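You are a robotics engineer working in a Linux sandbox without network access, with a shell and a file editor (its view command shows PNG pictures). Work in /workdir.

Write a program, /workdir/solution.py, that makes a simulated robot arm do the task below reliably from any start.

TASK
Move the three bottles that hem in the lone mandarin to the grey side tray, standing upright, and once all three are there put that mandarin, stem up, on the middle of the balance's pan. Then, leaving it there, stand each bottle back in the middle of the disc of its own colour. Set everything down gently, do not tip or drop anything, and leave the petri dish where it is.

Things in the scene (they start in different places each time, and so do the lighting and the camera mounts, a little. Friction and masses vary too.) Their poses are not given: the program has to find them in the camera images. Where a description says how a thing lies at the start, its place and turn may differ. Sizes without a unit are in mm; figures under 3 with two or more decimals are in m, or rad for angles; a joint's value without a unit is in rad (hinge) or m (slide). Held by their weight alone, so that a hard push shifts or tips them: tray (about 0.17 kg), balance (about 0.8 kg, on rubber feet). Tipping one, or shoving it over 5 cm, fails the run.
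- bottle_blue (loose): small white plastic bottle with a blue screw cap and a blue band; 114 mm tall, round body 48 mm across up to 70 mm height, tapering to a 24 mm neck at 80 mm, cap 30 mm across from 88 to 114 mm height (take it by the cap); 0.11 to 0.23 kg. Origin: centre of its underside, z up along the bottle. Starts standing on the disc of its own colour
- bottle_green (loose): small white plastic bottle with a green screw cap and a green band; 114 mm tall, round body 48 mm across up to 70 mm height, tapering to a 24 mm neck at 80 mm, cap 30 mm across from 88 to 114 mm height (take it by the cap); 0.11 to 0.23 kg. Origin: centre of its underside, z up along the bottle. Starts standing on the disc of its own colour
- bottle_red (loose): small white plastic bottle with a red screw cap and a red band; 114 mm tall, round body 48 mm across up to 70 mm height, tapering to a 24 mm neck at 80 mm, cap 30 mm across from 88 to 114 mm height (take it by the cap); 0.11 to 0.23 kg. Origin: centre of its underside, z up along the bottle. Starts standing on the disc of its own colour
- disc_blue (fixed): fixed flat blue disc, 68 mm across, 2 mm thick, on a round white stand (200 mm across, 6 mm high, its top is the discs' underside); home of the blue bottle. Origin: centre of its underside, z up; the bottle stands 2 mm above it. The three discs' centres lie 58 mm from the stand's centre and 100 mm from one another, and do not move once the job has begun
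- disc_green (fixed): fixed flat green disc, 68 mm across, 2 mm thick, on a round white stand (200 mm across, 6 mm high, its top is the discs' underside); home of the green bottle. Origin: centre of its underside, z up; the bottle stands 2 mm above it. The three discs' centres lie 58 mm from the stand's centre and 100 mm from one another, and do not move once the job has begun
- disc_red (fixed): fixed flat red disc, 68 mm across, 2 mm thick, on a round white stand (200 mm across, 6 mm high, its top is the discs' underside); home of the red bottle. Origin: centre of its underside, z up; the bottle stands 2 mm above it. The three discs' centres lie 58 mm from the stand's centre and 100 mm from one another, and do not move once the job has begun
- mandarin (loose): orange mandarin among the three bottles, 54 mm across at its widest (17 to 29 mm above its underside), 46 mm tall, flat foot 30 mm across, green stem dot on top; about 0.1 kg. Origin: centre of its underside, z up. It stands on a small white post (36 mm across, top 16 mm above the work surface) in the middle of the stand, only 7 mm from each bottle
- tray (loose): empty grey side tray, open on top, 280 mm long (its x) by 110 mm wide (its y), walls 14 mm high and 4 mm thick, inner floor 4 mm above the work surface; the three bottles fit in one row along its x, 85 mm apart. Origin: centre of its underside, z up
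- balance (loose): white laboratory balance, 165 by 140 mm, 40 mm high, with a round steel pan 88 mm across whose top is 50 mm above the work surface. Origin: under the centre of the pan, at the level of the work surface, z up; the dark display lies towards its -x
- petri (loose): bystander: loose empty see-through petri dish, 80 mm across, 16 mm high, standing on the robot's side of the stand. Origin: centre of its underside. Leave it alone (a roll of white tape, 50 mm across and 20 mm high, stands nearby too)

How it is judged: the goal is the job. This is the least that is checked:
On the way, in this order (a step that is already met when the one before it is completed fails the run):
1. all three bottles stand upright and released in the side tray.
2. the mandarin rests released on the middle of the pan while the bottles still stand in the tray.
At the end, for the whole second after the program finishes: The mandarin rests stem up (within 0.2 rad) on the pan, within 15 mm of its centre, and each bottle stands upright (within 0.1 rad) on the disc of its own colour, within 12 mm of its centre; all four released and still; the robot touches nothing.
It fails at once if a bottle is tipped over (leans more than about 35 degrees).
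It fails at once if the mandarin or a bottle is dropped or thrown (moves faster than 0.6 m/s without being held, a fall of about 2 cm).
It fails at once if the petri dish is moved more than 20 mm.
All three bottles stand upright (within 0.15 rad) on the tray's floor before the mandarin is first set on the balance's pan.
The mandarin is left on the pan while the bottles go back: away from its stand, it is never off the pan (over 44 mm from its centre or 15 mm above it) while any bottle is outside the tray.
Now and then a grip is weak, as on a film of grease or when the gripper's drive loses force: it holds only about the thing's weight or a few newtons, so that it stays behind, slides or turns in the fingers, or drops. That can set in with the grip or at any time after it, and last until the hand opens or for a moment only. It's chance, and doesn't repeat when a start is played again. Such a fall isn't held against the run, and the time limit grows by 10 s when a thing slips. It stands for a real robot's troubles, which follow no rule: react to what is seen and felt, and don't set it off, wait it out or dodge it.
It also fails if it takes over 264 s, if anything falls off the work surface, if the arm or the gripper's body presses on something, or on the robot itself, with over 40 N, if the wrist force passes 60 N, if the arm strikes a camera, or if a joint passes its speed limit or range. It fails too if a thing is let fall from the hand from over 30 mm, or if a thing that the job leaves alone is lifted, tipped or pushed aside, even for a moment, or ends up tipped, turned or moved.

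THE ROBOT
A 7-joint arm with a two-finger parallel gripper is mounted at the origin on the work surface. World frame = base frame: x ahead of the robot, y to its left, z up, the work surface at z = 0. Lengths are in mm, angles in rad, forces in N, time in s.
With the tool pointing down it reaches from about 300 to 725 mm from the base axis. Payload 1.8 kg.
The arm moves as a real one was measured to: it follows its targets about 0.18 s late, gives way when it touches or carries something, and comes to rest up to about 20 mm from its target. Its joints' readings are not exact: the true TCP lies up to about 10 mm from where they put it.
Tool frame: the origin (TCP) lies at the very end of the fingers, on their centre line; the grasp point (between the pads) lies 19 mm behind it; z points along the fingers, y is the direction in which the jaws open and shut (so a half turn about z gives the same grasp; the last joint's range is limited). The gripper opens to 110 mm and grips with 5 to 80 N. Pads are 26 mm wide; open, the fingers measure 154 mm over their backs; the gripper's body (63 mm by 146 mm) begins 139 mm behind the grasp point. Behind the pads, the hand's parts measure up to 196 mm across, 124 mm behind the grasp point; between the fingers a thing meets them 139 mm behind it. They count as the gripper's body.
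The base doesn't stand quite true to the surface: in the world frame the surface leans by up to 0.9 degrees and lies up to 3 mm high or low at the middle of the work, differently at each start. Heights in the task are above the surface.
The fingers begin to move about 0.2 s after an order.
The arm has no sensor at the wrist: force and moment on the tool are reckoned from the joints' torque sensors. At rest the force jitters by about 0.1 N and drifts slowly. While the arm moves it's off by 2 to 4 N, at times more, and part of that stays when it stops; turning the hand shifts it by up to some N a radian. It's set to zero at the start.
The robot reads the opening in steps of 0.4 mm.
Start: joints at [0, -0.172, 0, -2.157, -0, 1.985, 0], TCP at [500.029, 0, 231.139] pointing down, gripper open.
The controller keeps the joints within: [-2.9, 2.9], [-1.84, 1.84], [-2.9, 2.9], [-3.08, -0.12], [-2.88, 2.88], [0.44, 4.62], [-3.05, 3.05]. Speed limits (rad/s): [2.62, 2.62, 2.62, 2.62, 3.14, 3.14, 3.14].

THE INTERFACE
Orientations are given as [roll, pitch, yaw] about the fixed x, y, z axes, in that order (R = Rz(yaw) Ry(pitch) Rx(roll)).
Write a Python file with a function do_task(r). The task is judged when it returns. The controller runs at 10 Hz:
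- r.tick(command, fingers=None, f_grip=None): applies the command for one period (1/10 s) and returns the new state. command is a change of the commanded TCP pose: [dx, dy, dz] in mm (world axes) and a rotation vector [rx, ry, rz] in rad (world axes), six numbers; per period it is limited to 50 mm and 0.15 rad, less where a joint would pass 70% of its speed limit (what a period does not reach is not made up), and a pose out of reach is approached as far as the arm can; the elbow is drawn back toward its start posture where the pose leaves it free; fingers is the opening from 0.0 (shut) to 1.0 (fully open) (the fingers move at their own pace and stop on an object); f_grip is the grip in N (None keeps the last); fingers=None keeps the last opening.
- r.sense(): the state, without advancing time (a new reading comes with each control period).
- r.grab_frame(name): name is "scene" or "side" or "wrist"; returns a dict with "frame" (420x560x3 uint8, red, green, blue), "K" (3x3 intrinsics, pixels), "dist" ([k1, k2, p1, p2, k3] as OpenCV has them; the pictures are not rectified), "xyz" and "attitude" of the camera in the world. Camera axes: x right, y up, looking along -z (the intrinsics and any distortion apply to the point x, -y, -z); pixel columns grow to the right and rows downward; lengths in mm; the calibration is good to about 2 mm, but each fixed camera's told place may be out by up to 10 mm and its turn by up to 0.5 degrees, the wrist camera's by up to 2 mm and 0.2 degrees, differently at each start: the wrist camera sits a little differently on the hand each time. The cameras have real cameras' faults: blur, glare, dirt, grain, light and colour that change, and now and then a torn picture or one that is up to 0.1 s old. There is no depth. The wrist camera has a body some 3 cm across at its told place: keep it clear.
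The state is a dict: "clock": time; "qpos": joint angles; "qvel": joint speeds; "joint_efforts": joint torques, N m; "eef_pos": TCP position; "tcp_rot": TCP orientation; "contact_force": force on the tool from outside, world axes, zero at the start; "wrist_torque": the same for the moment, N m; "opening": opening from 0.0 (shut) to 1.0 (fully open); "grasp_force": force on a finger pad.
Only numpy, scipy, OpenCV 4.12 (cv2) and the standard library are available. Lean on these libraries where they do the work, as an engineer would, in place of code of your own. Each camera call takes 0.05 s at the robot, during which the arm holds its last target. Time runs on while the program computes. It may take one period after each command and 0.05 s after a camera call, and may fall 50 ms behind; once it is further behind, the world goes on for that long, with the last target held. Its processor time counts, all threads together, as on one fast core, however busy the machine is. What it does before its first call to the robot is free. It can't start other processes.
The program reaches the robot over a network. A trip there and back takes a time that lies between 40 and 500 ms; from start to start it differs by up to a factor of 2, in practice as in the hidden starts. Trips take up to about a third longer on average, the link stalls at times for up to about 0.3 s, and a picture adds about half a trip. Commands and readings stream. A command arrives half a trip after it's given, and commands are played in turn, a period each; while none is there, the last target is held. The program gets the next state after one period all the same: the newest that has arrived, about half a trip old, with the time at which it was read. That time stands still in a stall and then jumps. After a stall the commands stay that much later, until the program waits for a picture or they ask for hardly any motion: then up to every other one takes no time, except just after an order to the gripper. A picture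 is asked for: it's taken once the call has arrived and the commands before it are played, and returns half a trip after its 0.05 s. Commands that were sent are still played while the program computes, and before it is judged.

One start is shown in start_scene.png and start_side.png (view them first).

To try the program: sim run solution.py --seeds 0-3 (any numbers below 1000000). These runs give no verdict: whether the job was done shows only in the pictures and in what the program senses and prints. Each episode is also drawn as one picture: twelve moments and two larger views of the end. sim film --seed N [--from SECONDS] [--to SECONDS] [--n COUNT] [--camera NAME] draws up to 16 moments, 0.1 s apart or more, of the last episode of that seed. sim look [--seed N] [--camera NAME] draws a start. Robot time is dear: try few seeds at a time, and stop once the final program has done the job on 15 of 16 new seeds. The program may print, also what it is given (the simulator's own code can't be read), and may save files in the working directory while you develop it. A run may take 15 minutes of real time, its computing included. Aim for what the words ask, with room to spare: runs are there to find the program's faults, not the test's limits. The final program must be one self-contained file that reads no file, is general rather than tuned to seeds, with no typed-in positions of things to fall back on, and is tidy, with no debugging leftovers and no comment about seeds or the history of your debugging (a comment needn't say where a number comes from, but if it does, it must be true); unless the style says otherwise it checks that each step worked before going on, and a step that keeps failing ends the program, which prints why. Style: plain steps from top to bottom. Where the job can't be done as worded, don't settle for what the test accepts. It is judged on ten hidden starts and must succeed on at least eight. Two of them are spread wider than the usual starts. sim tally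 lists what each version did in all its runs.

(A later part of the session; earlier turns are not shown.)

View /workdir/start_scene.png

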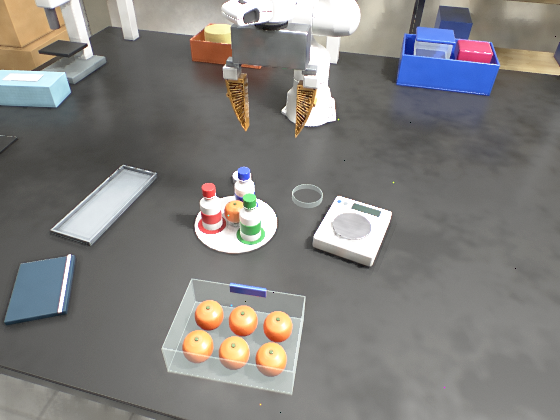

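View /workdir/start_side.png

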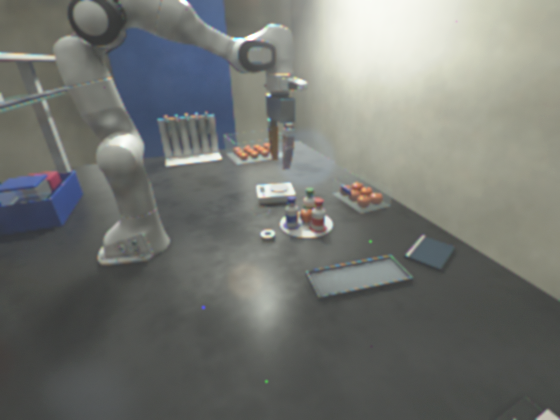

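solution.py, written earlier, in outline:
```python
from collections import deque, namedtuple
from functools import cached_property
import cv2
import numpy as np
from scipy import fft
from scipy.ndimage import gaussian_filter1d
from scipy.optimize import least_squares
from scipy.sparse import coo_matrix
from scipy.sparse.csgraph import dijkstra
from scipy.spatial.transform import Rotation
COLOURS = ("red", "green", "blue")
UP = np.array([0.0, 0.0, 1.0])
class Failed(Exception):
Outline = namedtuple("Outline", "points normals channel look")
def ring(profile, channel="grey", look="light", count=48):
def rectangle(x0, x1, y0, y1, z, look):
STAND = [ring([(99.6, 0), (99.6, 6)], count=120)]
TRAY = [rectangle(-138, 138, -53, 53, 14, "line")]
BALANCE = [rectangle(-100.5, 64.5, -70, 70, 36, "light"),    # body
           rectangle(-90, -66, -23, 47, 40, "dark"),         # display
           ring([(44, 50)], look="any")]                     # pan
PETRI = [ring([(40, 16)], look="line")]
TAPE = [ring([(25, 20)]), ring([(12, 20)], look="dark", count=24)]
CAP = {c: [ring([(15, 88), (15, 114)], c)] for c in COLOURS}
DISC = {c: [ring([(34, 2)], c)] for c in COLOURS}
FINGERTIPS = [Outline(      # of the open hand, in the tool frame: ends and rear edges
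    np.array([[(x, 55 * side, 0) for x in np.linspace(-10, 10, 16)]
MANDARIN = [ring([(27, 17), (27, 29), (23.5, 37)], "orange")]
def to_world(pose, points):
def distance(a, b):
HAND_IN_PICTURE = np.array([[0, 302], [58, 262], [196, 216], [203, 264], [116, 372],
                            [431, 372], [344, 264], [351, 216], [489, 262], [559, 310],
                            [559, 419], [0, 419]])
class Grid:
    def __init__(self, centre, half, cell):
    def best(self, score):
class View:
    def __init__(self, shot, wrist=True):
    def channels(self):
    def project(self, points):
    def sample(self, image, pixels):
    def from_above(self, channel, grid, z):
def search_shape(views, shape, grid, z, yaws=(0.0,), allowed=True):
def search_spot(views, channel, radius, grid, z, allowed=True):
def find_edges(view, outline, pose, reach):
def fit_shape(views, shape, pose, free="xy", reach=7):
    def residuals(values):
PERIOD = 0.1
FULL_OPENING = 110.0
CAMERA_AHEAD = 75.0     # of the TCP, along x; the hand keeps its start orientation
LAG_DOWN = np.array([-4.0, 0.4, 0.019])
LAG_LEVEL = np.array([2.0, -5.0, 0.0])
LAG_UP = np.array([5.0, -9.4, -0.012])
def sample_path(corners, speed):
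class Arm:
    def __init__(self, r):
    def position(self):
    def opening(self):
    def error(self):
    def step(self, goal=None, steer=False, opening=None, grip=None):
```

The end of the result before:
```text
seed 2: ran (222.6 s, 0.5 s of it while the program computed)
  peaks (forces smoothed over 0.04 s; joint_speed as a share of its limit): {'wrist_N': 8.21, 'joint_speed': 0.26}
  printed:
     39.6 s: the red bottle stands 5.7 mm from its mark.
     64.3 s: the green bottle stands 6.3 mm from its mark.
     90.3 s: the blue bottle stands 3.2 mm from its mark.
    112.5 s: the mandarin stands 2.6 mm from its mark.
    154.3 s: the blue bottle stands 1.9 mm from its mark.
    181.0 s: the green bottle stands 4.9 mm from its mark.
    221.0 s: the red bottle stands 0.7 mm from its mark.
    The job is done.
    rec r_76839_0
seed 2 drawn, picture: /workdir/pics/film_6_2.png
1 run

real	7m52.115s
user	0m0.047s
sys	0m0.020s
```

```bash
cd /workdir; cat > an.py <<'E'
import pickle,sys,cv2,numpy as np
from solution import *
np.set_printoptions(precision=1,suppress=True,linewidth=220)
log,fr,ev=pickle.load(open(f'data/{sys.argv[1]}.pkl','rb'))
def row(i):
    w,g,t,f,s=log[i];rv=(Rotation.from_euler('xyz',s['tcp_rot'])*Rotation.from_euler('x',np.pi)).as_rotvec()
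    print(i,f"{s['clock']:.1f}",w,g,'e',s['eef_pos']-g,'z',round(s['eef_pos'][2],1),'tilt',rv[:2]*1000,'off',(t[:3]-g),'F',s['contact_force'],round(s['opening']*110,1),round(s['grasp_force'],1))
if len(sys.argv)==2:
    for e in ev:
        if e[0]=='fit': print(f"{fr[e[1]]['state']['clock']:.1f}",e[1],fr[e[1]]['who'],e[2],e[3][:3],'->',e[4][:3],round(e[4][3],2),round(e[5],2))
        elif e[0]=='spot' and e[2]!='orange' or e[0]=='stem_lean': print('     ',e[1:])
elif sys.argv[2]=='ph':
    for i in range(len(log)):
        if i==len(log)-1 or log[i+1][0]!=log[i][0]: row(i)
elif sys.argv[2]=='im':
    sh=dict(stand=STAND,tray=TRAY,bal=BALANCE,mand=MANDARIN,**{'cap_'+c:CAP[c] for c in COLOURS},**{'disc_'+c:DISC[c] for c in COLOURS})
    me=[e[4][:3]-e[3][:3] for e in ev if e[0]=='fit' and e[2]=='tips'][-1]
    ims=[]
    for k in ([int(a) for a in sys.argv[3:]] or range(len(fr))):
        f=fr[k];v=View(dict(f,xyz=f['xyz']-me*(f['name']=='wrist')));im=cv2.resize(cv2.undistort(f['frame'],f['K'],f['dist'])[...,::-1].copy(),None,fx=2,fy=2)
        for e in ev:
            if e[0]=='fit' and e[1]==k and e[2] in sh:
                for o in sh[e[2]]:
                    for p in v.project(to_world(e[4],o.points.reshape(-1,3))): cv2.circle(im,tuple(int(a) for a in np.rint((p+.5)*2-.5)),1,(255,0,255),-1)
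        if len(sys.argv)==3: im=im[280:640,370:730] if 'see' in f['who'] else cv2.resize(im[:,140:980],(360,360),interpolation=cv2.INTER_AREA)
        else: im=cv2.resize(im,(840,630),interpolation=cv2.INTER_AREA)
        im=im.copy();cv2.putText(im,f"{k} {f['state']['clock']:.0f}s",(3,18),0,.6,(0,255,255),2);ims.append(im)
    n=6 if len(sys.argv)==3 else 2
    ims+=[ims[0]*0]*(-len(ims)%n);cv2.imwrite('m0.png',np.vstack([np.hstack(ims[i:i+n]) for i in range(0,len(ims),n)]))
else:
    for i in range(len(log)):
        if float(sys.argv[2])<=log[i][4]['clock']<=float(sys.argv[3]): row(i)
E
python3 an.py r_76839_0; python3 an.py r_76839_0 im;  python3 an.py r_76839_0 21 40
```

View /workdir/m0.png

```bash
cd /workdir; python3 an.py r_76839_0 ph
```

```text
0.5 0 calibrate_camera tips [500.1   0.  230.2] -> [499.   -0.2 230.2] 0.0 1.0
10.2 4 measure/look bal [ 590.  -397.5    0. ] -> [ 590.1 -397.    -0.5] 0.2 0.97
14.6 5 measure/look tray [537.5 337.5   0. ] -> [537.6 339.6   7.3] -0.02 1.0
18.1 6 measure/look stand [ 615. -125.    0.] -> [ 614.  -124.3    3.4] 0.0 0.99
      (6, 'red', (array([561. , -99.3]), 61.97268295288086))
      (6, 'green', (array([660. , -88.8]), 60.52672576904297))
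      (6, 'blue', (array([ 616.5, -181.8]), 66.0823974609375))
      (7, 'red', (array([561. , -97.3]), 64.03604125976562))
20.3 7 find/see/look cap_red [561.  -97.3  11.4] -> [560.9 -97.7  11.4] 0.0 0.58
      (8, 'red', (array([456.7, 337.5]), 66.7564468383789))
39.6 8 find/see/look cap_red [456.7 337.5  11.3] -> [456.8 337.6  11.3] 0.0 0.56
      (9, 'green', (array([659.5, -83.8]), 62.622676849365234))
43.2 9 find/see/look cap_green [659.5 -83.8  11.4] -> [659.7 -84.7  11.4] 0.0 0.46
      (10, 'green', (array([543.6, 339.6]), 67.51358032226562))
64.3 10 find/see/look cap_green [543.6 339.6  11.3] -> [543.9 339.1  11.3] 0.0 0.58
      (11, 'blue', (array([ 619.5, -179.8]), 56.01374435424805))
67.9 11 find/see/look cap_blue [ 619.5 -179.8   11.4] -> [ 619.3 -179.5   11.4] 0.0 0.58
      (12, 'blue', (array([625.6, 337.6]), 64.49656677246094))
90.3 12 find/see/look cap_blue [625.6 337.6  11.3] -> [625.8 337.8  11.3] 0.0 0.58
93.8 13 measure_discs/look disc_blue [ 616.5 -181.8    9.4] -> [ 618.5 -180.9    9.4] 0.0 0.9
93.8 13 measure_discs/look disc_red [561.  -99.3   9.4] -> [561.3 -98.9   9.4] 0.0 0.88
93.8 13 measure_discs/look disc_green [664.5 -91.8   9.4] -> [661.1 -89.9   9.4] 0.0 0.88
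96.0 14 find/see/look mand [ 611.  -117.3   19.4] -> [ 612.5 -120.2   19.4] 0.0 0.58
112.5 15 find/see/look mand [ 589.1 -397.    49.5] -> [ 587.7 -397.9   49.5] 0.0 0.56
      (15, 'stem', (array([ 588.7, -397.9]), 35.77421569824219))
      (15, np.float64(0.04349197079011582))
      (16, 'blue', (array([625.8, 337.8]), 63.33061981201172))
117.5 16 find/see/look cap_blue [625.8 337.8  11.3] -> [626.  337.6  11.3] 0.0 0.56
      (17, 'blue', (array([ 624.5, -179.9]), 59.1706657409668))
138.9 17 find/see/look cap_blue [ 624.5 -179.9   11.4] -> [ 625.  -180.6   11.4] 0.0 0.58
      (18, 'blue', (array([ 616.5, -179.9]), 55.61477279663086))
154.3 18 find/see/look cap_blue [ 616.5 -179.9   11.4] -> [ 616.7 -180.2   11.4] 0.0 0.56
      (19, 'green', (array([543.9, 339.1]), 66.8833999633789))
158.0 19 find/see/look cap_green [543.9 339.1  11.3] -> [544.1 339.2  11.3] 0.0 0.56
      (20, 'green', (array([666.1, -88.9]), 29.285730361938477))
179.0 20 find/see/look cap_green [666.1 -88.9  11.4] -> [665.6 -89.1  11.4] 0.0 0.4
      (21, 'green', (array([665.1, -89.9]), 29.51871681213379))
181.0 21 find/see/look cap_green [665.1 -89.9  11.4] -> [665.9 -89.6  11.4] 0.0 0.54
      (22, 'red', (array([456.8, 336.6]), 66.09622192382812))
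184.4 22 find/see/look cap_red [456.8 336.6  11.3] -> [456.9 337.2  11.3] 0.0 0.56
      (23, 'red', (array([565.3, -94.9]), 61.59270477294922))
205.5 23 find/see/look cap_red [565.3 -94.9  11.4] -> [565.9 -95.   11.4] 0.0 0.56
      (24, 'red', (array([561.3, -99.9]), 62.14585494995117))
221.0 24 find/see/look cap_red [561.3 -99.9  11.4] -> [561.2 -99.6  11.4] 0.0 0.56
146 21.0 grasp/move [560.9 -97.7 132.7] e [-0.3 -4.4 27.1] z 159.8 tilt [-8.5  0. ] off [ 4.6  2.3 -0.4] F [ 0.2  0.1 -0.4] 98.5 0.0
147 21.1 grasp/move [560.9 -97.7 128.5] e [ 0.1 -3.6 29.7] z 158.2 tilt [-7.2 -1.3] off [ 4.5  2.2 -0.4] F [0.2 0.4 0.2] 73.2 0.0
148 21.2 grasp/move [560.9 -97.7 124.2] e [ 0.4 -2.4 29.5] z 153.7 tilt [-5.4 -2. ] off [ 4.4  2.3 -0.4] F [-0.8 -0.6  0.7] 63.1 0.0
149 21.3 grasp/move [560.9 -97.7 119.9] e [ 0.5 -1.4 28.6] z 148.5 tilt [-4.1 -1.6] off [ 4.3  2.3 -0.4] F [-0.1 -0.2  0.1] 62.0 0.0
150 21.4 grasp/move [560.9 -97.7 115.6] e [ 0.5 -1.  28.4] z 144.1 tilt [-3.4 -1.1] off [ 4.2  2.4 -0.4] F [ 0.7  0.1 -0.2] 62.0 0.0
151 21.5 grasp/move [560.9 -97.7 111.4] e [ 0.6 -0.8 27.4] z 138.8 tilt [-2.8 -0.9] off [ 4.2  2.5 -0.4] F [ 0.1 -0.3  0.5] 62.0 0.0
152 21.6 grasp/move [560.9 -97.7 107.1] e [ 0.6 -0.8 28.1] z 135.2 tilt [-2.5 -0.8] off [ 4.1  2.6 -0.4] F [ 0.6 -1.   0.7] 62.0 0.0
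153 21.7 grasp/move [560.9 -97.7 102.8] e [ 0.6 -0.8 28.9] z 131.8 tilt [-2.5 -0.5] off [ 4.1  2.7 -0.4] F [ 0.2 -0.5  0.7] 62.0 0.0
154 21.8 grasp/move [560.9 -97.7  98.5] e [ 0.4 -0.9 28.6] z 127.2 tilt [-2.3  0.2] off [ 4.1  2.8 -0.4] F [ 0.4 -1.3  0. ] 62.0 0.0
155 21.9 grasp/move [560.9 -97.7  96.4] e [ 0.4 -0.8 28.7] z 125.2 tilt [-2.2  0.2] off [ 4.1  2.9 -0.4] F [ 0.5 -1.7  0.3] 62.0 0.0
156 22.0 grasp/wait [560.9 -97.7  96.4] e [ 0.3 -0.7 23.6] z 120.0 tilt [-1.8  0.2] off [ 4.1  2.9 -0.4] F [ 0.2 -1.7  0.2] 62.0 0.0
157 22.1 grasp/wait [560.9 -97.7  96.4] e [ 0.3 -0.6 19.8] z 116.2 tilt [-1.6  0.2] off [ 4.   3.  -0.4] F [ 1.  -0.2  1. ] 62.0 0.0
158 22.2 grasp/wait [560.9 -97.7  96.4] e [ 0.2 -0.6 15.7] z 112.1 tilt [-1.4  0.2] off [ 4.   3.  -0.4] F [0.9 0.3 0.8] 62.0 0.0
159 22.3 grasp/wait [560.9 -97.7  96.4] e [ 0.2 -0.5 12.4] z 108.8 tilt [-1.2  0.2] off [ 4.   3.  -0.4] F [0.2 0.  1. ] 62.0 0.0
160 22.4 grasp/wait [560.9 -97.7  96.4] e [ 0.2 -0.3  6.5] z 102.9 tilt [-0.9  0.1] off [ 4.   3.  -0.4] F [-0.1 -1.8 -0.3] 62.0 0.0
161 22.5 grasp/wait [560.9 -97.7  96.4] e [ 0.1 -0.2  2.4] z 98.8 tilt [-0.7  0.6] off [ 3.9  3.  -0.4] F [-0.1 -1.5 -0.5] 62.0 0.0
162 22.6 grasp/wait [560.9 -97.7  96.4] e [-0.1 -0.1 -0.1] z 96.3 tilt [-0.4  1.6] off [ 4.   3.  -0.4] F [-0.3 -1.7 -0.3] 62.0 0.0
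163 22.7 grasp/wait [560.9 -97.7  96.4] e [-0.1 -0.  -0.6] z 95.8 tilt [-0.2  2. ] off [ 4.   3.  -0.4] F [-0.3 -1.5  0. ] 62.0 0.0
164 22.8 grasp/wait [560.9 -97.7  96.4] e [-0.  -0.  -0.6] z 95.8 tilt [0.  1.8] off [ 4.1  3.  -0.4] F [-0.3 -1.4  0.3] 62.0 0.0
165 22.9 grasp [560.9 -97.7  96.4] e [-0.   0.  -0.6] z 95.8 tilt [0.2 1.7] off [ 4.1  3.  -0.4] F [-0.4 -1.4  0.2] 62.0 0.0
166 23.0 grasp/wait [560.9 -97.7  96.4] e [-0.   0.1 -0.6] z 95.8 tilt [0.5 1.7] off [ 4.1  3.  -0.4] F [-0.2 -1.3  0.5] 62.0 0.0
167 23.1 grasp/wait [560.9 -97.7  96.4] e [-0.   0.1 -0.6] z 95.8 tilt [0.7 1.6] off [ 4.1  3.  -0.4] F [-0.5 -1.4  0.6] 62.0 0.0
168 23.2 grasp/wait [560.9 -97.7  96.4] e [ 0.   0.1 -0.6] z 95.8 tilt [1.  1.6] off [ 4.1  3.  -0.4] F [-0.5 -1.4  0.5] 62.0 0.0
169 23.3 grasp/wait [560.9 -97.7  96.4] e [ 0.1  0.2 -0.6] z 95.8 tilt [1.1 1.4] off [ 4.1  3.  -0.4] F [-0.6 -1.3  0.6] 62.0 0.0
170 23.4 grasp/wait [560.9 -97.7  96.4] e [ 0.2  0.2 -0.6] z 95.8 tilt [1.2 0.9] off [ 4.1  3.  -0.4] F [-0.8 -1.3  0.5] 62.0 0.0
171 23.5 grasp/wait [560.9 -97.7  96.4] e [ 0.3  0.2 -0.6] z 95.8 tilt [1.3 0.6] off [ 4.1  3.  -0.4] F [-0.8 -1.6  0.8] 62.0 0.0
172 23.6 grasp/wait [560.9 -97.7  96.4] e [ 0.4  0.2 -0.6] z 95.8 tilt [1.5 0.5] off [ 4.1  3.  -0.4] F [-0.8 -1.4  0.7] 32.9 0.0
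173 23.7 grasp/wait [560.9 -97.7  96.4] e [ 0.4  0.3 -0.6] z 95.8 tilt [1.9 0.3] off [ 4.1  3.  -0.4] F [-1.  -1.7  0.7] 27.0 30.0
174 23.8 grasp/wait [560.9 -97.7  96.4] e [ 0.4  0.3 -0.6] z 95.8 tilt [2.1 0.3] off [ 4.1  3.  -0.4] F [-0.9 -1.6  1. ] 27.0 30.0
175 23.9 grasp/wait [560.9 -97.7  96.4] e [ 0.4  0.3 -0.6] z 95.8 tilt [2.2 0.2] off [ 4.1  3.  -0.4] F [-0.9 -1.6  1.1] 27.0 30.0
176 24.0 grasp/wait [560.9 -97.7  96.4] e [ 0.4  0.3 -0.6] z 95.8 tilt [2.3 0.2] off [ 4.1  3.  -0.4] F [-0.8 -1.5  1.2] 27.0 30.0
177 24.1 carry/move [560.9 -97.7  98.3] e [ 0.4  0.3 -2.5] z 95.8 tilt [2.5 0.1] off [-0.4  3.7  4.5] F [-0.8 -1.5  1.4] 27.0 30.0
178 24.2 carry/move [560.6 -97.5 102. ] e [ 0.8  0.1 -6.2] z 95.8 tilt [2.6 0.1] off [-2.6  4.   7. ] F [-0.7 -1.4  1.4] 27.0 30.0
179 24.3 carry/move [558.8 -96.6 105.2] e [ 2.5 -0.8 -9.4] z 95.8 tilt [2.7 0.1] off [-3.7  4.   8.2] F [-0.8 -1.4  1.5] 27.0 30.0
180 24.4 carry/move [557.1 -95.8 108.4] e [  4.3  -1.7 -12.6] z 95.8 tilt [2.9 0. ] off [-4.3  4.   8.8] F [-0.6 -1.6  1.5] 27.0 30.0
181 24.5 carry/move [555.3 -94.9 111.7] e [  6.1  -2.6 -15.8] z 95.8 tilt [ 3. -0.] off [-4.5  3.9  9.1] F [-0.8 -1.6  1.6] 27.0 30.0
182 24.6 carry/move [553.8 -94.1 115. ] e [  7.6  -3.3 -19.2] z 95.8 tilt [ 3.1 -0.1] off [-4.7  3.8  9.2] F [-0.7 -1.7  1.6] 27.0 30.0
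183 24.7 carry/move [553.8 -94.1 118.7] e [  7.6  -3.4 -22.9] z 95.8 tilt [ 3.1 -0.1] off [-4.8  3.7  9.3] F [-0.6 -1.8  1.8] 27.0 30.0
184 24.8 carry/move [553.8 -94.1 122.5] e [  7.7  -3.3 -26.5] z 96.0 tilt [ 3.2 -0.4] off [-4.8  3.6  9.4] F [-0.5 -1.7 -0.7] 27.0 30.0
185 24.9 carry/move [553.8 -94.1 126.3] e [  6.9  -2.7 -29.3] z 97.0 tilt [3.8 1.2] off [-4.8  3.5  9.4] F [-0.  -1.8 -1.3] 27.0 30.0
186 25.0 carry/move [553.8 -94.1 130.1] e [  5.3  -1.8 -30.6] z 99.5 tilt [4.7 4.1] off [-4.8  3.4  9.4] F [ 0.4 -1.4 -2.8] 27.0 30.0
187 25.1 carry/move [553.8 -94.1 133.9] e [  4.8  -1.5 -33.1] z 100.7 tilt [5. 5.] off [-4.8  3.3  9.4] F [ 0.2 -0.8 -3.2] 27.0 30.0
188 25.2 carry/move [553.8 -94.1 135.8] e [  2.7  -0.1 -28.2] z 107.6 tilt [6.  6.3] off [-4.8  3.3  9.4] F [ 0.4 -0.4 -3.4] 27.0 30.0
189 25.3 carry/wait [553.8 -94.1 135.8] e [  1.6   0.6 -23.1] z 112.7 tilt [6.4 6. ] off [-4.8  3.3  9.4] F [-0.1 -0.6 -3.8] 27.0 30.0
190 25.4 carry/wait [553.8 -94.1 135.8] e [  0.7   1.  -19.3] z 116.5 tilt [6.7 5.6] off [-4.8  3.3  9.4] F [-0.7 -0.2 -2.6] 27.0 30.0
191 25.5 carry/wait [553.8 -94.1 135.8] e [ -0.5   1.2 -14.9] z 120.9 tilt [6.9 5.3] off [-4.8  3.3  9.4] F [-0.2 -1.2 -1.2] 27.0 30.0
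192 25.6 carry/wait [553.8 -94.1 135.8] e [ -1.4   1.4 -11.3] z 124.4 tilt [7.2 5.5] off [-4.8  3.3  9.4] F [-0.3 -0.8 -1.9] 27.0 30.0
193 25.7 carry/move [553.2 -92.4 135.8] e [-1.3 -0.2 -8.5] z 127.3 tilt [7.5 5.7] off [-3.4  3.   7.2] F [-0.6 -0.6 -3.3] 27.0 30.0
194 25.8 carry/move [551.2 -86.4 135.8] e [ 0.7 -6.2 -4.9] z 130.8 tilt [7.6 5.1] off [-2.6  2.7  6.1] F [ 0.5 -0.6 -2. ] 27.0 30.0
195 25.9 carry/move [548.6 -75.9 135.8] e [  3.5 -16.7  -2.9] z 132.9 tilt [7.5 4.1] off [-2.3  2.3  5.5] F [ 1.3 -0.9 -1.5] 27.0 30.0
196 26.0 carry/move [545.7 -63.7 135.8] e [  6.5 -29.   -2.1] z 133.6 tilt [7.5 3.5] off [-2.1  2.   5.3] F [ 1.2 -0.6 -1.6] 27.0 30.0
197 26.1 carry/move [540.7 -52.1 135.8] e [ 11.4 -40.5  -2.1] z 133.6 tilt [7.6 3.7] off [-2.   1.8  5.1] F [ 1.2 -0.8 -1.7] 27.0 30.0
198 26.2 carry/move [535.1 -40.7 135.8] e [ 16.9 -51.8  -2.2] z 133.6 tilt [7.6 3.8] off [-2.   1.5  5.1] F [ 1.1 -1.1 -1.7] 27.0 30.0
199 26.3 carry/move [529.5 -29.4 135.8] e [ 22.6 -62.7  -2.2] z 133.6 tilt [7.7 3.8] off [-2.   1.3  5. ] F [ 0.4 -1.3 -2. ] 27.0 30.0
200 26.4 carry/move [523.8 -18.1 135.8] e [ 28.6 -72.2  -2.2] z 133.6 tilt [8.  3.8] off [-2.   1.1  5. ] F [ 0.1 -2.1 -2.1] 27.0 30.0
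201 26.5 carry/move [518.2  -6.8 135.9] e [ 34.8 -77.7  -2.6] z 133.3 tilt [9.1 4.4] off [-2.  1.  5.] F [-0.  -3.4 -1.8] 27.0 30.0
202 26.6 carry/move [512.5   4.5 136. ] e [ 39.7 -79.6  -3.6] z 132.3 tilt [10.8  7.1] off [-2.   0.8  5. ] F [-0.1 -2.7 -1.8] 27.0 30.0
203 26.7 carry/move [506.9  15.8 136.1] e [ 42.8 -79.7  -4.7] z 131.3 tilt [12.2 11. ] off [-2.   0.7  5. ] F [ 0.2 -2.  -2.2] 27.0 30.0
204 26.8 carry/move [501.3  27.2 136.2] e [ 43.3 -76.7  -5.5] z 130.7 tilt [13.1 15.8] off [-2.   0.5  5. ] F [-0.1 -0.7 -0.9] 27.0 30.0
205 26.9 carry/move [496.6  38.9 136.4] e [ 44.7 -80.9  -5.6] z 130.8 tilt [13.2 18.1] off [-2.   0.4  5. ] F [ 0.6 -1.4 -1.6] 27.0 30.0
206 27.0 carry/move [494.7  51.4 136.5] e [ 37.4 -76.5  -4.9] z 131.7 tilt [12.6 22.5] off [-2.   0.3  5. ] F [ 0.4 -1.8 -1.4] 27.0 30.0
207 27.1 carry/move [494.6  64.  136.8] e [ 31.3 -79.1  -4.4] z 132.4 tilt [11.6 24.8] off [-2.   0.2  5. ] F [ 0.  -0.8 -2.7] 27.0 30.0
208 27.2 carry/move [494.3  76.6 137. ] e [ 25.4 -81.8  -3.9] z 133.1 tilt [10.3 26.9] off [-2.   0.1  5. ] F [ 0.7 -0.3 -1.9] 27.0 30.0
209 27.3 carry/move [491.3  88.9 137.3] e [ 21.2 -82.4  -3.7] z 133.6 tilt [ 8.4 29.4] off [-2. -0.  5.] F [-0.2 -0.9 -2. ] 27.0 30.0
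210 27.4 carry/move [487.4 100.9 137.6] e [ 17.6 -81.7  -3.5] z 134.0 tilt [ 5.9 31.6] off [-1.9 -0.1  5. ] F [ 0.2 -2.  -1.4] 27.0 30.0
211 27.5 carry/move [483.9 113.1 137.8] e [ 16.8 -85.6  -3.6] z 134.3 tilt [ 4.1 32. ] off [-1.9 -0.2  5. ] F [ 0.2 -0.3 -1.7] 27.0 30.0
212 27.6 carry/move [482.6 125.6 138.1] e [ 12.4 -83.9  -3.3] z 134.8 tilt [ 1.2 31.6] off [-1.9 -0.3  5. ] F [ 0.4 -0.9 -1.1] 27.0 30.0
213 27.7 carry/move [482.6 138.2 138.4] e [ 10.3 -87.6  -3.1] z 135.2 tilt [-0.3 30.8] off [-1.9 -0.3  5. ] F [-0.1 -0.6 -1.6] 27.0 30.0
214 27.8 carry/move [482.6 150.9 138.6] e [  8.6 -84.9  -2.8] z 135.8 tilt [-2.1 28.9] off [-1.9 -0.4  5. ] F [-0.9 -1.7 -2.3] 27.0 30.0
215 27.9 carry/move [482.6 163.5 138.9] e [  7.2 -86.3  -3. ] z 135.9 tilt [-3.2 28.2] off [-1.9 -0.5  5. ] F [ 0.  -0.5 -2.5] 27.0 30.0
216 28.0 carry/move [482.6 176.2 139. ] e [  5.6 -89.8  -3.2] z 135.8 tilt [-4.1 28.1] off [-1.9 -0.5  5. ] F [ 1.1 -0.7 -2.3] 27.0 30.0
217 28.1 carry/move [482.6 188.8 139.2] e [  2.7 -88.5  -3.4] z 135.8 tilt [-5.7 28. ] off [-1.9 -0.6  5. ] F [ 0.8 -1.1 -1.5] 27.0 30.0
218 28.2 carry/move [482.3 201.4 139.3] e [  0.1 -88.1  -3.4] z 135.9 tilt [-7.  27.5] off [-1.8 -0.7  5. ] F [-0.6 -1.4 -1.6] 27.0 30.0
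219 28.3 carry/move [479.8 213.8 139.4] e [  0.4 -90.5  -3.5] z 135.9 tilt [-8.  26.9] off [-1.8 -0.7  5. ] F [ 0.2 -1.1 -2.3] 27.0 30.0
220 28.4 carry/move [477.  226.1 139.5] e [  2.  -97.8  -3.5] z 136.0 tilt [-8.3 26.4] off [-1.8 -0.8  5. ] F [ 0.4 -1.2 -1.1] 27.0 30.0
221 28.5 carry/move [476.2 238.7 139.5] e [ -0.9 -93.9  -3.4] z 136.2 tilt [-9.1 23.3] off [-1.8 -0.8  5. ] F [ 0.3 -1.5 -2.3] 27.0 30.0
222 28.6 carry/move [472.6 250.8 139.6] e [ -0.4 -90.6  -2. ] z 137.6 tilt [-9.3 19.3] off [-1.8 -0.9  5. ] F [ 1.2 -1.3 -1.4] 27.0 30.0
223 28.7 carry/move [467.5 262.4 139.6] e [  3.8 -91.1  -0.3] z 139.3 tilt [-8.3 15.2] off [-1.7 -0.9  5. ] F [ 0.4 -1.5 -2. ] 27.0 30.0
224 28.8 carry/move [462.  273.7 139.6] e [  8.9 -87.8   1.3] z 141.0 tilt [-6.  10.8] off [-1.7 -1.   5. ] F [ 0.3 -1.2 -0.8] 27.0 30.0
225 28.9 carry/move [456.8 285.3 139.6] e [ 13.5 -87.6   1.7] z 141.3 tilt [-4.1  9.3] off [-1.7 -1.   5. ] F [-0.  -0.6 -2.4] 27.0 30.0
226 29.0 carry/move [453.1 297.3 139.6] e [ 15.5 -87.    1.3] z 141.0 tilt [-2.3  9.3] off [-1.7 -1.1  5. ] F [-0.3 -1.3 -2.5] 27.0 30.0
227 29.1 carry/move [452.6 309.9 139.7] e [ 14.  -86.7   0.8] z 140.5 tilt [-0.4  9.5] off [-1.6 -1.1  5. ] F [ 0.6 -1.9 -1.6] 27.0 30.0
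228 29.2 carry/move [452.6 322.6 139.7] e [ 12.  -86.5   0.5] z 140.2 tilt [1.8 9.5] off [-1.6 -1.1  5. ] F [-0.5 -1.4 -1.4] 27.0 30.0
229 29.3 carry/move [452.6 333.5 139.7] e [  9.3 -85.9   0.1] z 139.8 tilt [3.4 9.8] off [-1.6 -1.2  5. ] F [ 0.3 -0.7 -2. ] 27.0 30.0
230 29.4 carry/move [452.6 339.8 139.7] e [  4.6 -79.2  -0.3] z 139.4 tilt [ 4.6 10.3] off [-1.6 -1.2  5. ] F [ 0.3 -1.  -0.3] 27.0 30.0
231 29.5 carry/move [452.6 341.5 139.7] e [ -0.5 -69.2  -0.4] z 139.3 tilt [ 5.4 10.5] off [-1.6 -1.2  5. ] F [-0.1 -1.3 -2.1] 27.0 30.0
232 29.6 set_down/wait [452.6 341.5 139.7] e [ -5.4 -57.3  -0.2] z 139.5 tilt [6.5 9.9] off [-1.6 -1.2  5. ] F [-0.3 -2.2 -2.3] 27.0 30.0
233 29.7 set_down/wait [452.6 341.5 139.7] e [ -8.2 -47.4   0.3] z 140.0 tilt [7.2 7.9] off [-1.6 -1.2  5. ] F [-0.6 -1.  -2.1] 27.0 30.0
234 29.8 set_down/wait [452.6 341.5 139.7] e [ -9.5 -33.2   1.1] z 140.8 tilt [8.7 3.6] off [-1.6 -1.2  5. ] F [-0.9 -1.5 -1.9] 27.0 30.0
235 29.9 set_down/wait [452.6 341.5 139.7] e [ -9.3 -25.    1.3] z 141.0 tilt [10.1  1.3] off [-1.6 -1.2  5. ] F [-1.  -0.9 -2.4] 27.0 30.0
236 30.0 set_down/wait [452.6 341.5 139.7] e [ -8.3 -11.3   0.9] z 140.5 tilt [13.  -1.1] off [-1.6 -1.2  5. ] F [-0.7 -1.4 -1.7] 27.0 30.0
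237 30.1 set_down/move [452.6 341.5 138.5] e [-7.7 -3.3  0.9] z 139.3 tilt [15.  -0.7] off [3.3 1.6 2.3] F [ 1.  -0.1 -1.8] 27.0 30.0
238 30.2 set_down/move [452.6 341.5 136.1] e [-7.2 -0.2  2.3] z 138.3 tilt [15.8  0.4] off [6.1 2.7 1. ] F [ 0.1  0.3 -1.8] 27.0 30.0
239 30.3 set_down/move [452.6 341.5 133.7] e [-6.6  0.5  4. ] z 137.6 tilt [16.   1.2] off [7.6 2.8 0.3] F [-0.1 -0.2 -1.6] 27.0 30.0
240 30.4 set_down/move [452.6 341.5 131.3] e [-5.5 -0.2  6.1] z 137.4 tilt [15.5  1. ] off [ 8.4  2.6 -0.1] F [-0.3 -0.1 -1.4] 27.0 30.0
241 30.5 set_down/move [452.6 341.5 128.9] e [-4.6 -1.   8.7] z 137.5 tilt [15.1  0.2] off [ 8.5  2.7 -0.2] F [-0.6 -0.6 -1.8] 27.0 30.0
242 30.6 set_down/move [452.6 341.5 126.5] e [-4.3 -1.2 11.1] z 137.6 tilt [14.7 -0.3] off [ 8.3  2.9 -0.3] F [-0.7 -0.6 -1.9] 27.0 30.0
243 30.6 set_down/move [452.6 341.5 124.1] e [-4.3 -1.2 13.5] z 137.6 tilt [14.6 -0.4] off [ 8.1  3.1 -0.4] F [-0.8 -0.7 -1.8] 27.0 30.0
244 30.6 set_down/move [452.6 341.5 121.7] e [-4.3 -1.2 15.9] z 137.6 tilt [14.6 -0.4] off [ 7.9  3.3 -0.4] F [-0.8 -0.7 -1.8] 27.0 30.0
245 30.9 set_down/move [452.6 341.5 119.3] e [-2.6 -1.3 13.8] z 133.1 tilt [6.7 1.6] off [ 8.5  3.7 -0.4] F [-0.1 -1.4 -1. ] 27.0 30.0
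246 31.0 set_down/move [452.6 341.5 116.9] e [-2.2 -2.  12.5] z 129.4 tilt [1.8 5.3] off [ 8.9  4.  -0.4] F [-0.  -0.6 -1.6] 27.0 30.0
247 31.1 set_down/move [452.6 341.5 114.5] e [-2.2 -2.5 11.9] z 126.4 tilt [-1.4  8.8] off [ 9.4  4.4 -0.4] F [-0.  -0.7 -2.1] 27.0 30.0
248 31.2 set_down/move [452.6 341.5 112.1] e [-2.1 -2.6 13.2] z 125.3 tilt [-2.4 10.1] off [ 9.8  4.7 -0.4] F [ 0.  -0.7 -1.8] 27.0 30.0
249 31.3 set_down/move [452.6 341.5 109.7] e [-1.8 -2.5 15. ] z 124.7 tilt [-3.   9.9] off [10.1  4.9 -0.4] F [ 0.4 -0.5 -1.6] 27.0 30.0
250 31.4 set_down/move [452.6 341.5 107.3] e [-1.5 -2.2 16.3] z 123.6 tilt [-3.4  9.1] off [10.1  5.1 -0.4] F [ 0.2 -0.2 -1.4] 27.0 30.0
251 31.5 set_down/move [452.6 341.5 104.9] e [-1.3 -1.7 17.4] z 122.3 tilt [-3.5  8.9] off [10.   5.2 -0.4] F [ 0.6 -0.3 -2.2] 27.0 30.0
252 31.6 set_down/move [452.6 341.5 103.7] e [-1.2 -1.  16.3] z 120.0 tilt [-3.7  9. ] off [ 9.8  5.1 -0.4] F [ 0.4  0.2 -1.8] 27.0 30.0
253 31.7 set_down/move [452.6 341.5 103.3] e [-0.9 -0.5 14.2] z 117.5 tilt [-4.4  9.3] off [ 9.8  5.  -0.4] F [ 0.2 -0.1 -0.9] 27.0 30.0
254 31.8 set_down/move [452.6 341.5 102.5] e [-0.7 -0.2 13.2] z 115.7 tilt [-4.7  9.4] off [ 9.8  4.8 -0.4] F [ 0.2  0.  -1.6] 27.0 30.0
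255 31.9 set_down/move [452.6 341.5 101.8] e [ 0.3  0.5 10.6] z 112.4 tilt [-4.1  8.8] off [ 9.9  4.8 -0.4] F [-0.4 -0.1 -1.2] 27.0 30.0
256 32.0 set_down/move [452.6 341.5 101. ] e [1.3 1.2 9.1] z 110.1 tilt [-3.2  7.4] off [ 9.8  4.6 -0.4] F [-1.   0.2 -1.7] 27.0 30.0
257 32.1 set_down/move [452.6 341.5 100.2] e [2.1 1.8 8.2] z 108.4 tilt [-2.5  6.1] off [ 9.5  4.3 -0.4] F [-0.5 -0.7 -2.2] 27.0 30.0
258 32.2 set_down/move [452.6 341.5  99.5] e [3.3 2.7 6. ] z 105.5 tilt [-1.6  4.1] off [ 9.   4.  -0.4] F [-0.4 -0.3 -1.5] 27.0 30.0
259 32.3 set_down/move [452.6 341.5  98.7] e [3.6 3.1 5.8] z 104.4 tilt [-1.4  3.7] off [ 8.3  3.5 -0.4] F [ 0.2 -0.2 -1.7] 27.0 30.0
260 32.4 set_down/move [452.6 341.5  97.9] e [4.1 3.7 3.9] z 101.8 tilt [-1.4  3.2] off [ 7.7  3.1 -0.4] F [-1.3 -0.9 -1.6] 27.0 30.0
261 32.5 set_down/move [452.6 341.5  97.1] e [4.2 3.8 4.1] z 101.2 tilt [-1.6  3.2] off [ 7.1  2.5 -0.4] F [-1.4 -0.9 -1.3] 27.0 30.0
262 32.6 set_down/move [452.6 341.5  96.4] e [4.5 3.8 3.6] z 100.0 tilt [-2.2  2.9] off [ 6.6  2.1 -0.4] F [-1.6 -1.4 -1.2] 27.0 30.0
263 32.7 set_down/move [452.6 341.5  95.6] e [4.7 3.8 4.1] z 99.7 tilt [-2.2  2.1] off [ 6.3  1.8 -0.4] F [-1.3 -0.8 -1.3] 27.0 30.0
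264 32.8 set_down/move [452.6 341.5  94.8] e [5.1 3.7 4.2] z 99.0 tilt [-1.9  0.5] off [ 5.9  1.5 -0.4] F [-0.9 -0.8 -1.3] 27.0 30.0
265 32.9 set_down/move [452.6 341.5  94. ] e [5.1 3.5 4.2] z 98.3 tilt [-1.8 -0.6] off [ 5.4  1.2 -0.4] F [-0.7 -0.6 -0.9] 27.0 30.0
266 33.0 set_down/move [452.6 341.5  93.3] e [4.8 3.1 3.9] z 97.1 tilt [-1.9 -1.4] off [ 5.   1.  -0.4] F [-0.5 -0.5 -0.5] 27.0 30.0
267 33.1 set_down/move [452.6 341.5  92.5] e [4.5 2.8 3.6] z 96.1 tilt [-2.3 -1.7] off [ 4.5  0.8 -0.4] F [-1.6 -1.9  3.3] 27.0 30.0
268 33.2 set_down/move [452.6 341.5  91.7] e [4.8 2.8 4.5] z 96.2 tilt [-2.1 -2.7] off [ 4.1  0.7 -0.4] F [-1.7 -1.3  2. ] 27.0 30.0
269 33.3 set_down/move [452.6 341.5  91. ] e [4.8 2.8 5.2] z 96.2 tilt [-2.5 -2.9] off [ 3.6  0.4 -0.4] F [-1.7 -1.3  2.7] 27.0 30.0
270 33.4 set_down/move [452.6 341.5  90.2] e [4.9 2.8 6. ] z 96.2 tilt [-2.8 -3.3] off [ 3.   0.  -0.4] F [-1.6 -1.2  2.9] 27.0 30.0
271 33.5 set_down/move [452.6 341.5  89.4] e [5.  2.9 6.7] z 96.1 tilt [-3.  -3.8] off [ 2.6 -0.3 -0.4] F [-2.1 -1.1  3.8] 27.0 30.0
272 33.6 set_down/move [452.6 341.5  88.6] e [5.1 2.9 7.5] z 96.1 tilt [-3.  -4.3] off [ 2.1 -0.6 -0.4] F [-2.3 -1.3  4.9] 27.0 30.0
273 33.7 set_down/move [452.6 341.5  87.9] e [5.3 2.9 8.2] z 96.1 tilt [-3.  -5.1] off [ 1.6 -0.9 -0.4] F [-2.2 -1.7  5.5] 27.0 30.0
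274 33.8 set_down/move [452.6 341.5  87.1] e [5.3 2.9 9. ] z 96.1 tilt [-2.9 -5.8] off [ 1.  -1.2 -0.4] F [-2.2 -1.6  6. ] 27.0 30.0
275 33.9 set_down/move [452.6 341.5  86.7] e [5.2 2.9 9.4] z 96.1 tilt [-2.8 -6.6] off [ 0.5 -1.5 -0.4] F [-2.3 -1.9  6.1] 27.0 30.0
276 34.0 set_down/wait [452.6 341.5  86.7] e [5.1 2.8 9.3] z 96.0 tilt [-2.5 -7.6] off [ 0.5 -1.5 -0.4] F [-1.9 -2.   6.4] 27.0 30.0
277 34.1 set_down/wait [452.6 341.5  86.7] e [5.  2.7 9.3] z 96.0 tilt [-2.2 -8.6] off [ 0.5 -1.5 -0.4] F [-1.7 -1.7  6.6] 27.0 30.0
278 34.2 set_down/wait [452.6 341.5  86.7] e [5.  2.7 9.3] z 96.0 tilt [-1.8 -9.8] off [ 0.5 -1.5 -0.4] F [-1.9 -1.7  6.8] 27.0 30.0
279 34.3 set_down/wait [452.6 341.5  86.7] e [4.9 2.6 9.3] z 96.0 tilt [ -1.4 -11. ] off [ 0.5 -1.5 -0.4] F [-1.5 -1.5  7. ] 27.0 30.0
280 34.4 set_down/wait [452.6 341.5  86.7] e [4.8 2.5 9.2] z 95.9 tilt [ -0.9 -12. ] off [ 0.5 -1.5 -0.4] F [-1.4 -1.3  7.1] 27.0 30.0
281 34.5 set_down/wait [452.6 341.5  86.7] e [4.8 2.4 9.2] z 95.9 tilt [ -0.6 -12.7] off [ 0.5 -1.5 -0.4] F [-1.1 -1.5  7.4] 27.0 30.0
282 34.6 set_down/wait [452.6 341.5  86.7] e [4.7 2.3 9.2] z 95.9 tilt [  0.2 -14.6] off [ 0.5 -1.5 -0.4] F [-1.4 -1.   7.7] 27.0 30.0
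283 34.7 set_down/wait [452.6 341.5  86.7] e [4.7 2.2 9.2] z 95.9 tilt [  0.5 -15.4] off [ 0.5 -1.5 -0.4] F [-1.4 -1.   7.4] 27.0 30.0
284 34.8 set_down/wait [452.6 341.5  86.7] e [4.6 2.2 9.2] z 95.9 tilt [  0.9 -16.2] off [ 0.5 -1.5 -0.4] F [-1.4 -1.2  7.5] 27.0 30.0
285 34.9 set_down/wait [452.6 341.5  86.7] e [4.7 2.2 9.2] z 95.9 tilt [  0.9 -16.7] off [ 0.5 -1.5 -0.4] F [-1.4 -1.3  7.4] 27.0 30.0
286 35.0 set_down/wait [452.6 341.5  86.7] e [4.7 2.2 9.2] z 95.9 tilt [  0.8 -16.9] off [ 0.5 -1.5 -0.4] F [-1.6 -1.1  7.4] 27.0 30.0
287 35.1 set_down/wait [452.6 341.5  86.7] e [4.7 2.2 9.2] z 95.9 tilt [  0.6 -17.1] off [ 0.5 -1.5 -0.4] F [-1.6 -1.   7.4] 27.0 30.0
288 35.2 set_down/wait [452.6 341.5  86.7] e [4.7 2.2 9.2] z 95.9 tilt [  0.4 -17.2] off [ 0.5 -1.5 -0.4] F [-1.5 -1.   7.4] 27.0 30.0
289 35.3 set_down/wait [452.6 341.5  86.7] e [4.7 2.2 9.2] z 95.9 tilt [  0.3 -17.4] off [ 0.5 -1.5 -0.4] F [-1.3 -1.   7.5] 27.0 30.0
290 35.4 set_down/wait [452.6 341.5  86.7] e [4.7 2.2 9.2] z 95.9 tilt [  0.1 -17.5] off [ 0.5 -1.5 -0.4] F [-1.5 -1.2  7.4] 27.0 30.0
291 35.5 set_down/move [452.6 341.5  88.1] e [4.7 2.2 7.8] z 95.9 tilt [ -0.  -17.6] off [-3.1 -4.1  4.5] F [-1.5 -1.   7.5] 27.0 30.0
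292 35.6 set_down/move [452.6 341.5  90.8] e [4.7 2.2 5.1] z 95.9 tilt [ -0.1 -17.8] off [-4.8 -5.4  7. ] F [-1.3 -1.1  7.3] 27.0 30.0
293 35.7 set_down/move [452.6 341.5  93.5] e [4.7 2.2 2.4] z 95.9 tilt [ -0.3 -17.9] off [-5.6 -6.   8.2] F [-1.4 -1.2  7.4] 27.0 30.0
294 35.8 set_down/move [452.6 341.5  94.9] e [4.7 2.2 1. ] z 95.9 tilt [ -0.4 -18. ] off [-6.  -6.3  8.8] F [-1.2 -1.   7.5] 27.0 30.0
295 35.9 set_down/wait [452.6 341.5  94.9] e [4.7 2.3 1. ] z 95.9 tilt [ -0.5 -18.1] off [-6.  -6.3  8.8] F [-1.3 -0.9  7.4] 27.0 30.0
296 36.0 set_down/wait [452.6 341.5  94.9] e [4.7 2.3 1. ] z 95.9 tilt [ -0.6 -18.2] off [-6.  -6.3  8.8] F [-1.  -0.9  7.5] 27.0 30.0
297 36.1 let_go [452.6 341.5  94.9] e [4.7 2.3 1. ] z 95.9 tilt [ -0.7 -18.3] off [-6.  -6.3  8.8] F [-1.3 -0.9  7.5] 27.0 30.0
298 36.2 let_go/wait [452.6 341.5  94.9] e [4.7 2.3 1. ] z 95.9 tilt [ -0.8 -18.5] off [-6.  -6.3  8.8] F [-1.2 -0.8  6.4] 27.0 30.0
299 36.3 let_go/wait [452.6 341.5  94.9] e [4.7 2.3 1.1] z 96.0 tilt [ -0.8 -18.6] off [-6.  -6.3  8.8] F [-1.2 -0.7  4.6] 27.0 30.0
300 36.4 let_go/wait [452.6 341.5  94.9] e [4.7 2.3 1.2] z 96.1 tilt [ -1.  -18.6] off [-6.  -6.3  8.8] F [-1.  -0.2  1.9] 27.0 30.0
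301 36.5 let_go/wait [452.6 341.5  94.9] e [4.1 1.3 1.4] z 96.3 tilt [ -2.9 -16.6] off [-6.  -6.3  8.8] F [ 0.1 -0.7  0.3] 27.0 30.0
302 36.6 let_go/wait [452.6 341.5  94.9] e [ 3.5 -0.1  1.4] z 96.3 tilt [ -5.3 -14. ] off [-6.  -6.3  8.8] F [-0.  -1.2 -0.7] 27.0 30.0
303 36.7 let_go/wait [452.6 341.5  94.9] e [ 3.3 -1.1  1.4] z 96.3 tilt [ -6.7 -12.6] off [-6.  -6.3  8.8] F [ 0.3 -0.6  0.1] 27.0 30.0
304 36.8 let_go/wait [452.6 341.5  94.9] e [ 3.3 -1.4  1.4] z 96.3 tilt [ -7.2 -12.2] off [-6.  -6.3  8.8] F [ 0.4 -0.2 -0.3] 27.0 30.0
305 36.9 let_go/wait [452.6 341.5  94.9] e [ 3.3 -1.4  1.4] z 96.3 tilt [ -7.3 -12.2] off [-6.  -6.3  8.8] F [ 0.5 -0.4 -0.1] 27.0 30.0
306 37.0 let_go/wait [452.6 341.5  94.9] e [ 2.9 -1.8  1.3] z 96.2 tilt [ -8.3 -11.1] off [-6.  -6.3  8.8] F [ 0.4 -0.7  0.2] 55.7 0.0
307 37.1 let_go/move [452.6 341.5  96.9] e [ 2.8 -2.1 -0.7] z 96.2 tilt [ -8.8 -10.7] off [-6.2 -6.4  9.1] F [ 0.6 -0.2  0.2] 61.0 0.0
308 37.2 let_go/move [452.6 341.5 102.9] e [ 2.8 -2.2 -6.7] z 96.1 tilt [ -9.  -10.6] off [-6.2 -6.2  9.2] F [ 0.9 -0.4  0.1] 61.7 0.0
309 37.3 let_go/move [452.6 341.5 110.9] e [  2.9  -2.2 -14.7] z 96.1 tilt [ -9.1 -10.6] off [-6.1 -6.   9.3] F [ 0.8 -0.   0. ] 62.0 0.0
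310 37.4 let_go/move [452.6 341.5 118.9] e [  2.9  -2.2 -22.7] z 96.1 tilt [ -9.2 -10.7] off [-5.9 -5.8  9.4] F [0.7 0.1 0. ] 62.0 0.0
311 37.5 let_go/move [452.6 341.5 126.9] e [  2.9  -2.2 -30.7] z 96.1 tilt [ -9.3 -10.8] off [-5.8 -5.6  9.4] F [ 0.6 -0.1  0.2] 62.0 0.0
312 37.6 let_go/move [452.6 341.5 134.9] e [  2.9  -2.3 -38.7] z 96.1 tilt [ -9.4 -10.8] off [-5.7 -5.4  9.4] F [ 0.7 -0.1  0.3] 62.0 0.0
313 37.6 let_go/move [452.6 341.5 142.9] e [  2.9  -2.3 -46.7] z 96.1 tilt [ -9.4 -10.8] off [-5.5 -5.2  9.4] F [ 0.7 -0.1  0.3] 62.0 0.0
314 37.8 let_go/move [452.6 341.5 150.9] e [  2.   -3.  -53.5] z 97.4 tilt [-11.1  -9.2] off [-5.4 -5.1  9.4] F [ 1.5 -0.2 -0.5] 62.0 0.0
315 37.9 let_go/move [452.6 341.5 156.9] e [  0.4  -4.6 -53.1] z 103.7 tilt [-13.3  -7.3] off [-5.3 -4.9  9.4] F [-0.  -0.7 -0.7] 62.0 0.0
316 38.0 let_go/move [452.6 341.5 158.9] e [ -0.2  -5.3 -48.1] z 110.7 tilt [-14.1  -7.3] off [-5.3 -4.9  9.4] F [ 0.2 -0.8 -0.9] 62.0 0.0
317 38.1 find/see/travel/move [452.6 341.5 159. ] e [  0.1  -5.2 -40.5] z 118.5 tilt [-12.5 -10.3] off [-5.3 -4.9  9.4] F [ 0.3 -1.  -1.2] 62.0 0.0
318 38.2 find/see/travel/move [452.6 341.5 159.4] e [ -0.2  -5.5 -35.4] z 123.9 tilt [-12.7 -10.7] off [-5.3 -4.9  9.4] F [ 0.3 -0.9 -1.2] 62.0 0.0
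319 38.3 find/see/travel/move [452.6 341.5 159.8] e [ -0.3  -5.8 -29.4] z 130.5 tilt [-14.   -9.7] off [-5.3 -4.9  9.4] F [-0.  -0.6 -0.8] 62.0 0.0
320 38.4 find/see/travel/move [452.7 341.5 160.2] e [ -0.1  -5.8 -22.5] z 137.7 tilt [-14.7  -9.2] off [-5.3 -4.9  9.4] F [-0.3 -0.9 -0.2] 62.0 0.0
321 38.5 find/see/travel/move [452.7 341.5 160.3] e [  0.3  -5.6 -15.3] z 145.1 tilt [-14.8  -9.2] off [-5.3 -4.9  9.4] F [-0.1 -0.1 -1.2] 62.0 0.0
322 38.6 find/see/look/wait [452.7 341.5 160.3] e [ 0.7 -5.3 -7.4] z 152.9 tilt [-14.3  -9.9] off [-5.3 -4.9  9.4] F [ 0.3  0.4 -0.4] 62.0 0.0
323 38.7 find/see/look/wait [452.7 341.5 160.3] e [ 0.9 -5.1 -3.2] z 157.1 tilt [-13.6 -10.9] off [-5.3 -4.9  9.4] F [ 0.2 -0.3 -0. ] 62.0 0.0
324 38.8 find/see/look/wait [452.7 341.5 160.3] e [ 1.1 -4.8  1.3] z 161.6 tilt [-12.3 -12.6] off [-5.3 -4.9  9.4] F [-0.1  0.7  0.2] 65.2 0.0
325 38.9 find/see/look/wait [452.7 341.5 160.3] e [ 1.  -4.9  1.5] z 161.8 tilt [-12.4 -12.5] off [-5.3 -4.9  9.4] F [ 0.3  0.6 -0.5] 93.9 0.0
326 39.8 find/see/travel/move [453.  340.9 160.3] e [ 0.4 -4.6  1.4] z 161.7 tilt [-13.2 -11.6] off [-4.4 -4.2  7.8] F [ 0.2  0.3 -0.5] 110.0 0.0
327 39.9 find/see/travel/move [454.4 337.9 160.3] e [-1.1 -1.5  1.4] z 161.7 tilt [-13.2 -11.6] off [-3.6 -3.5  6.4] F [ 0.2  0.4 -0.4] 110.0 0.0
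328 40.0 find/see/travel/move [458.  330.6 160.3] e [-4.6  5.7  1.4] z 161.7 tilt [-13.2 -11.6] off [-3.2 -3.1  5.7] F [ 0.1  0.3 -0.3] 110.0 0.0
```

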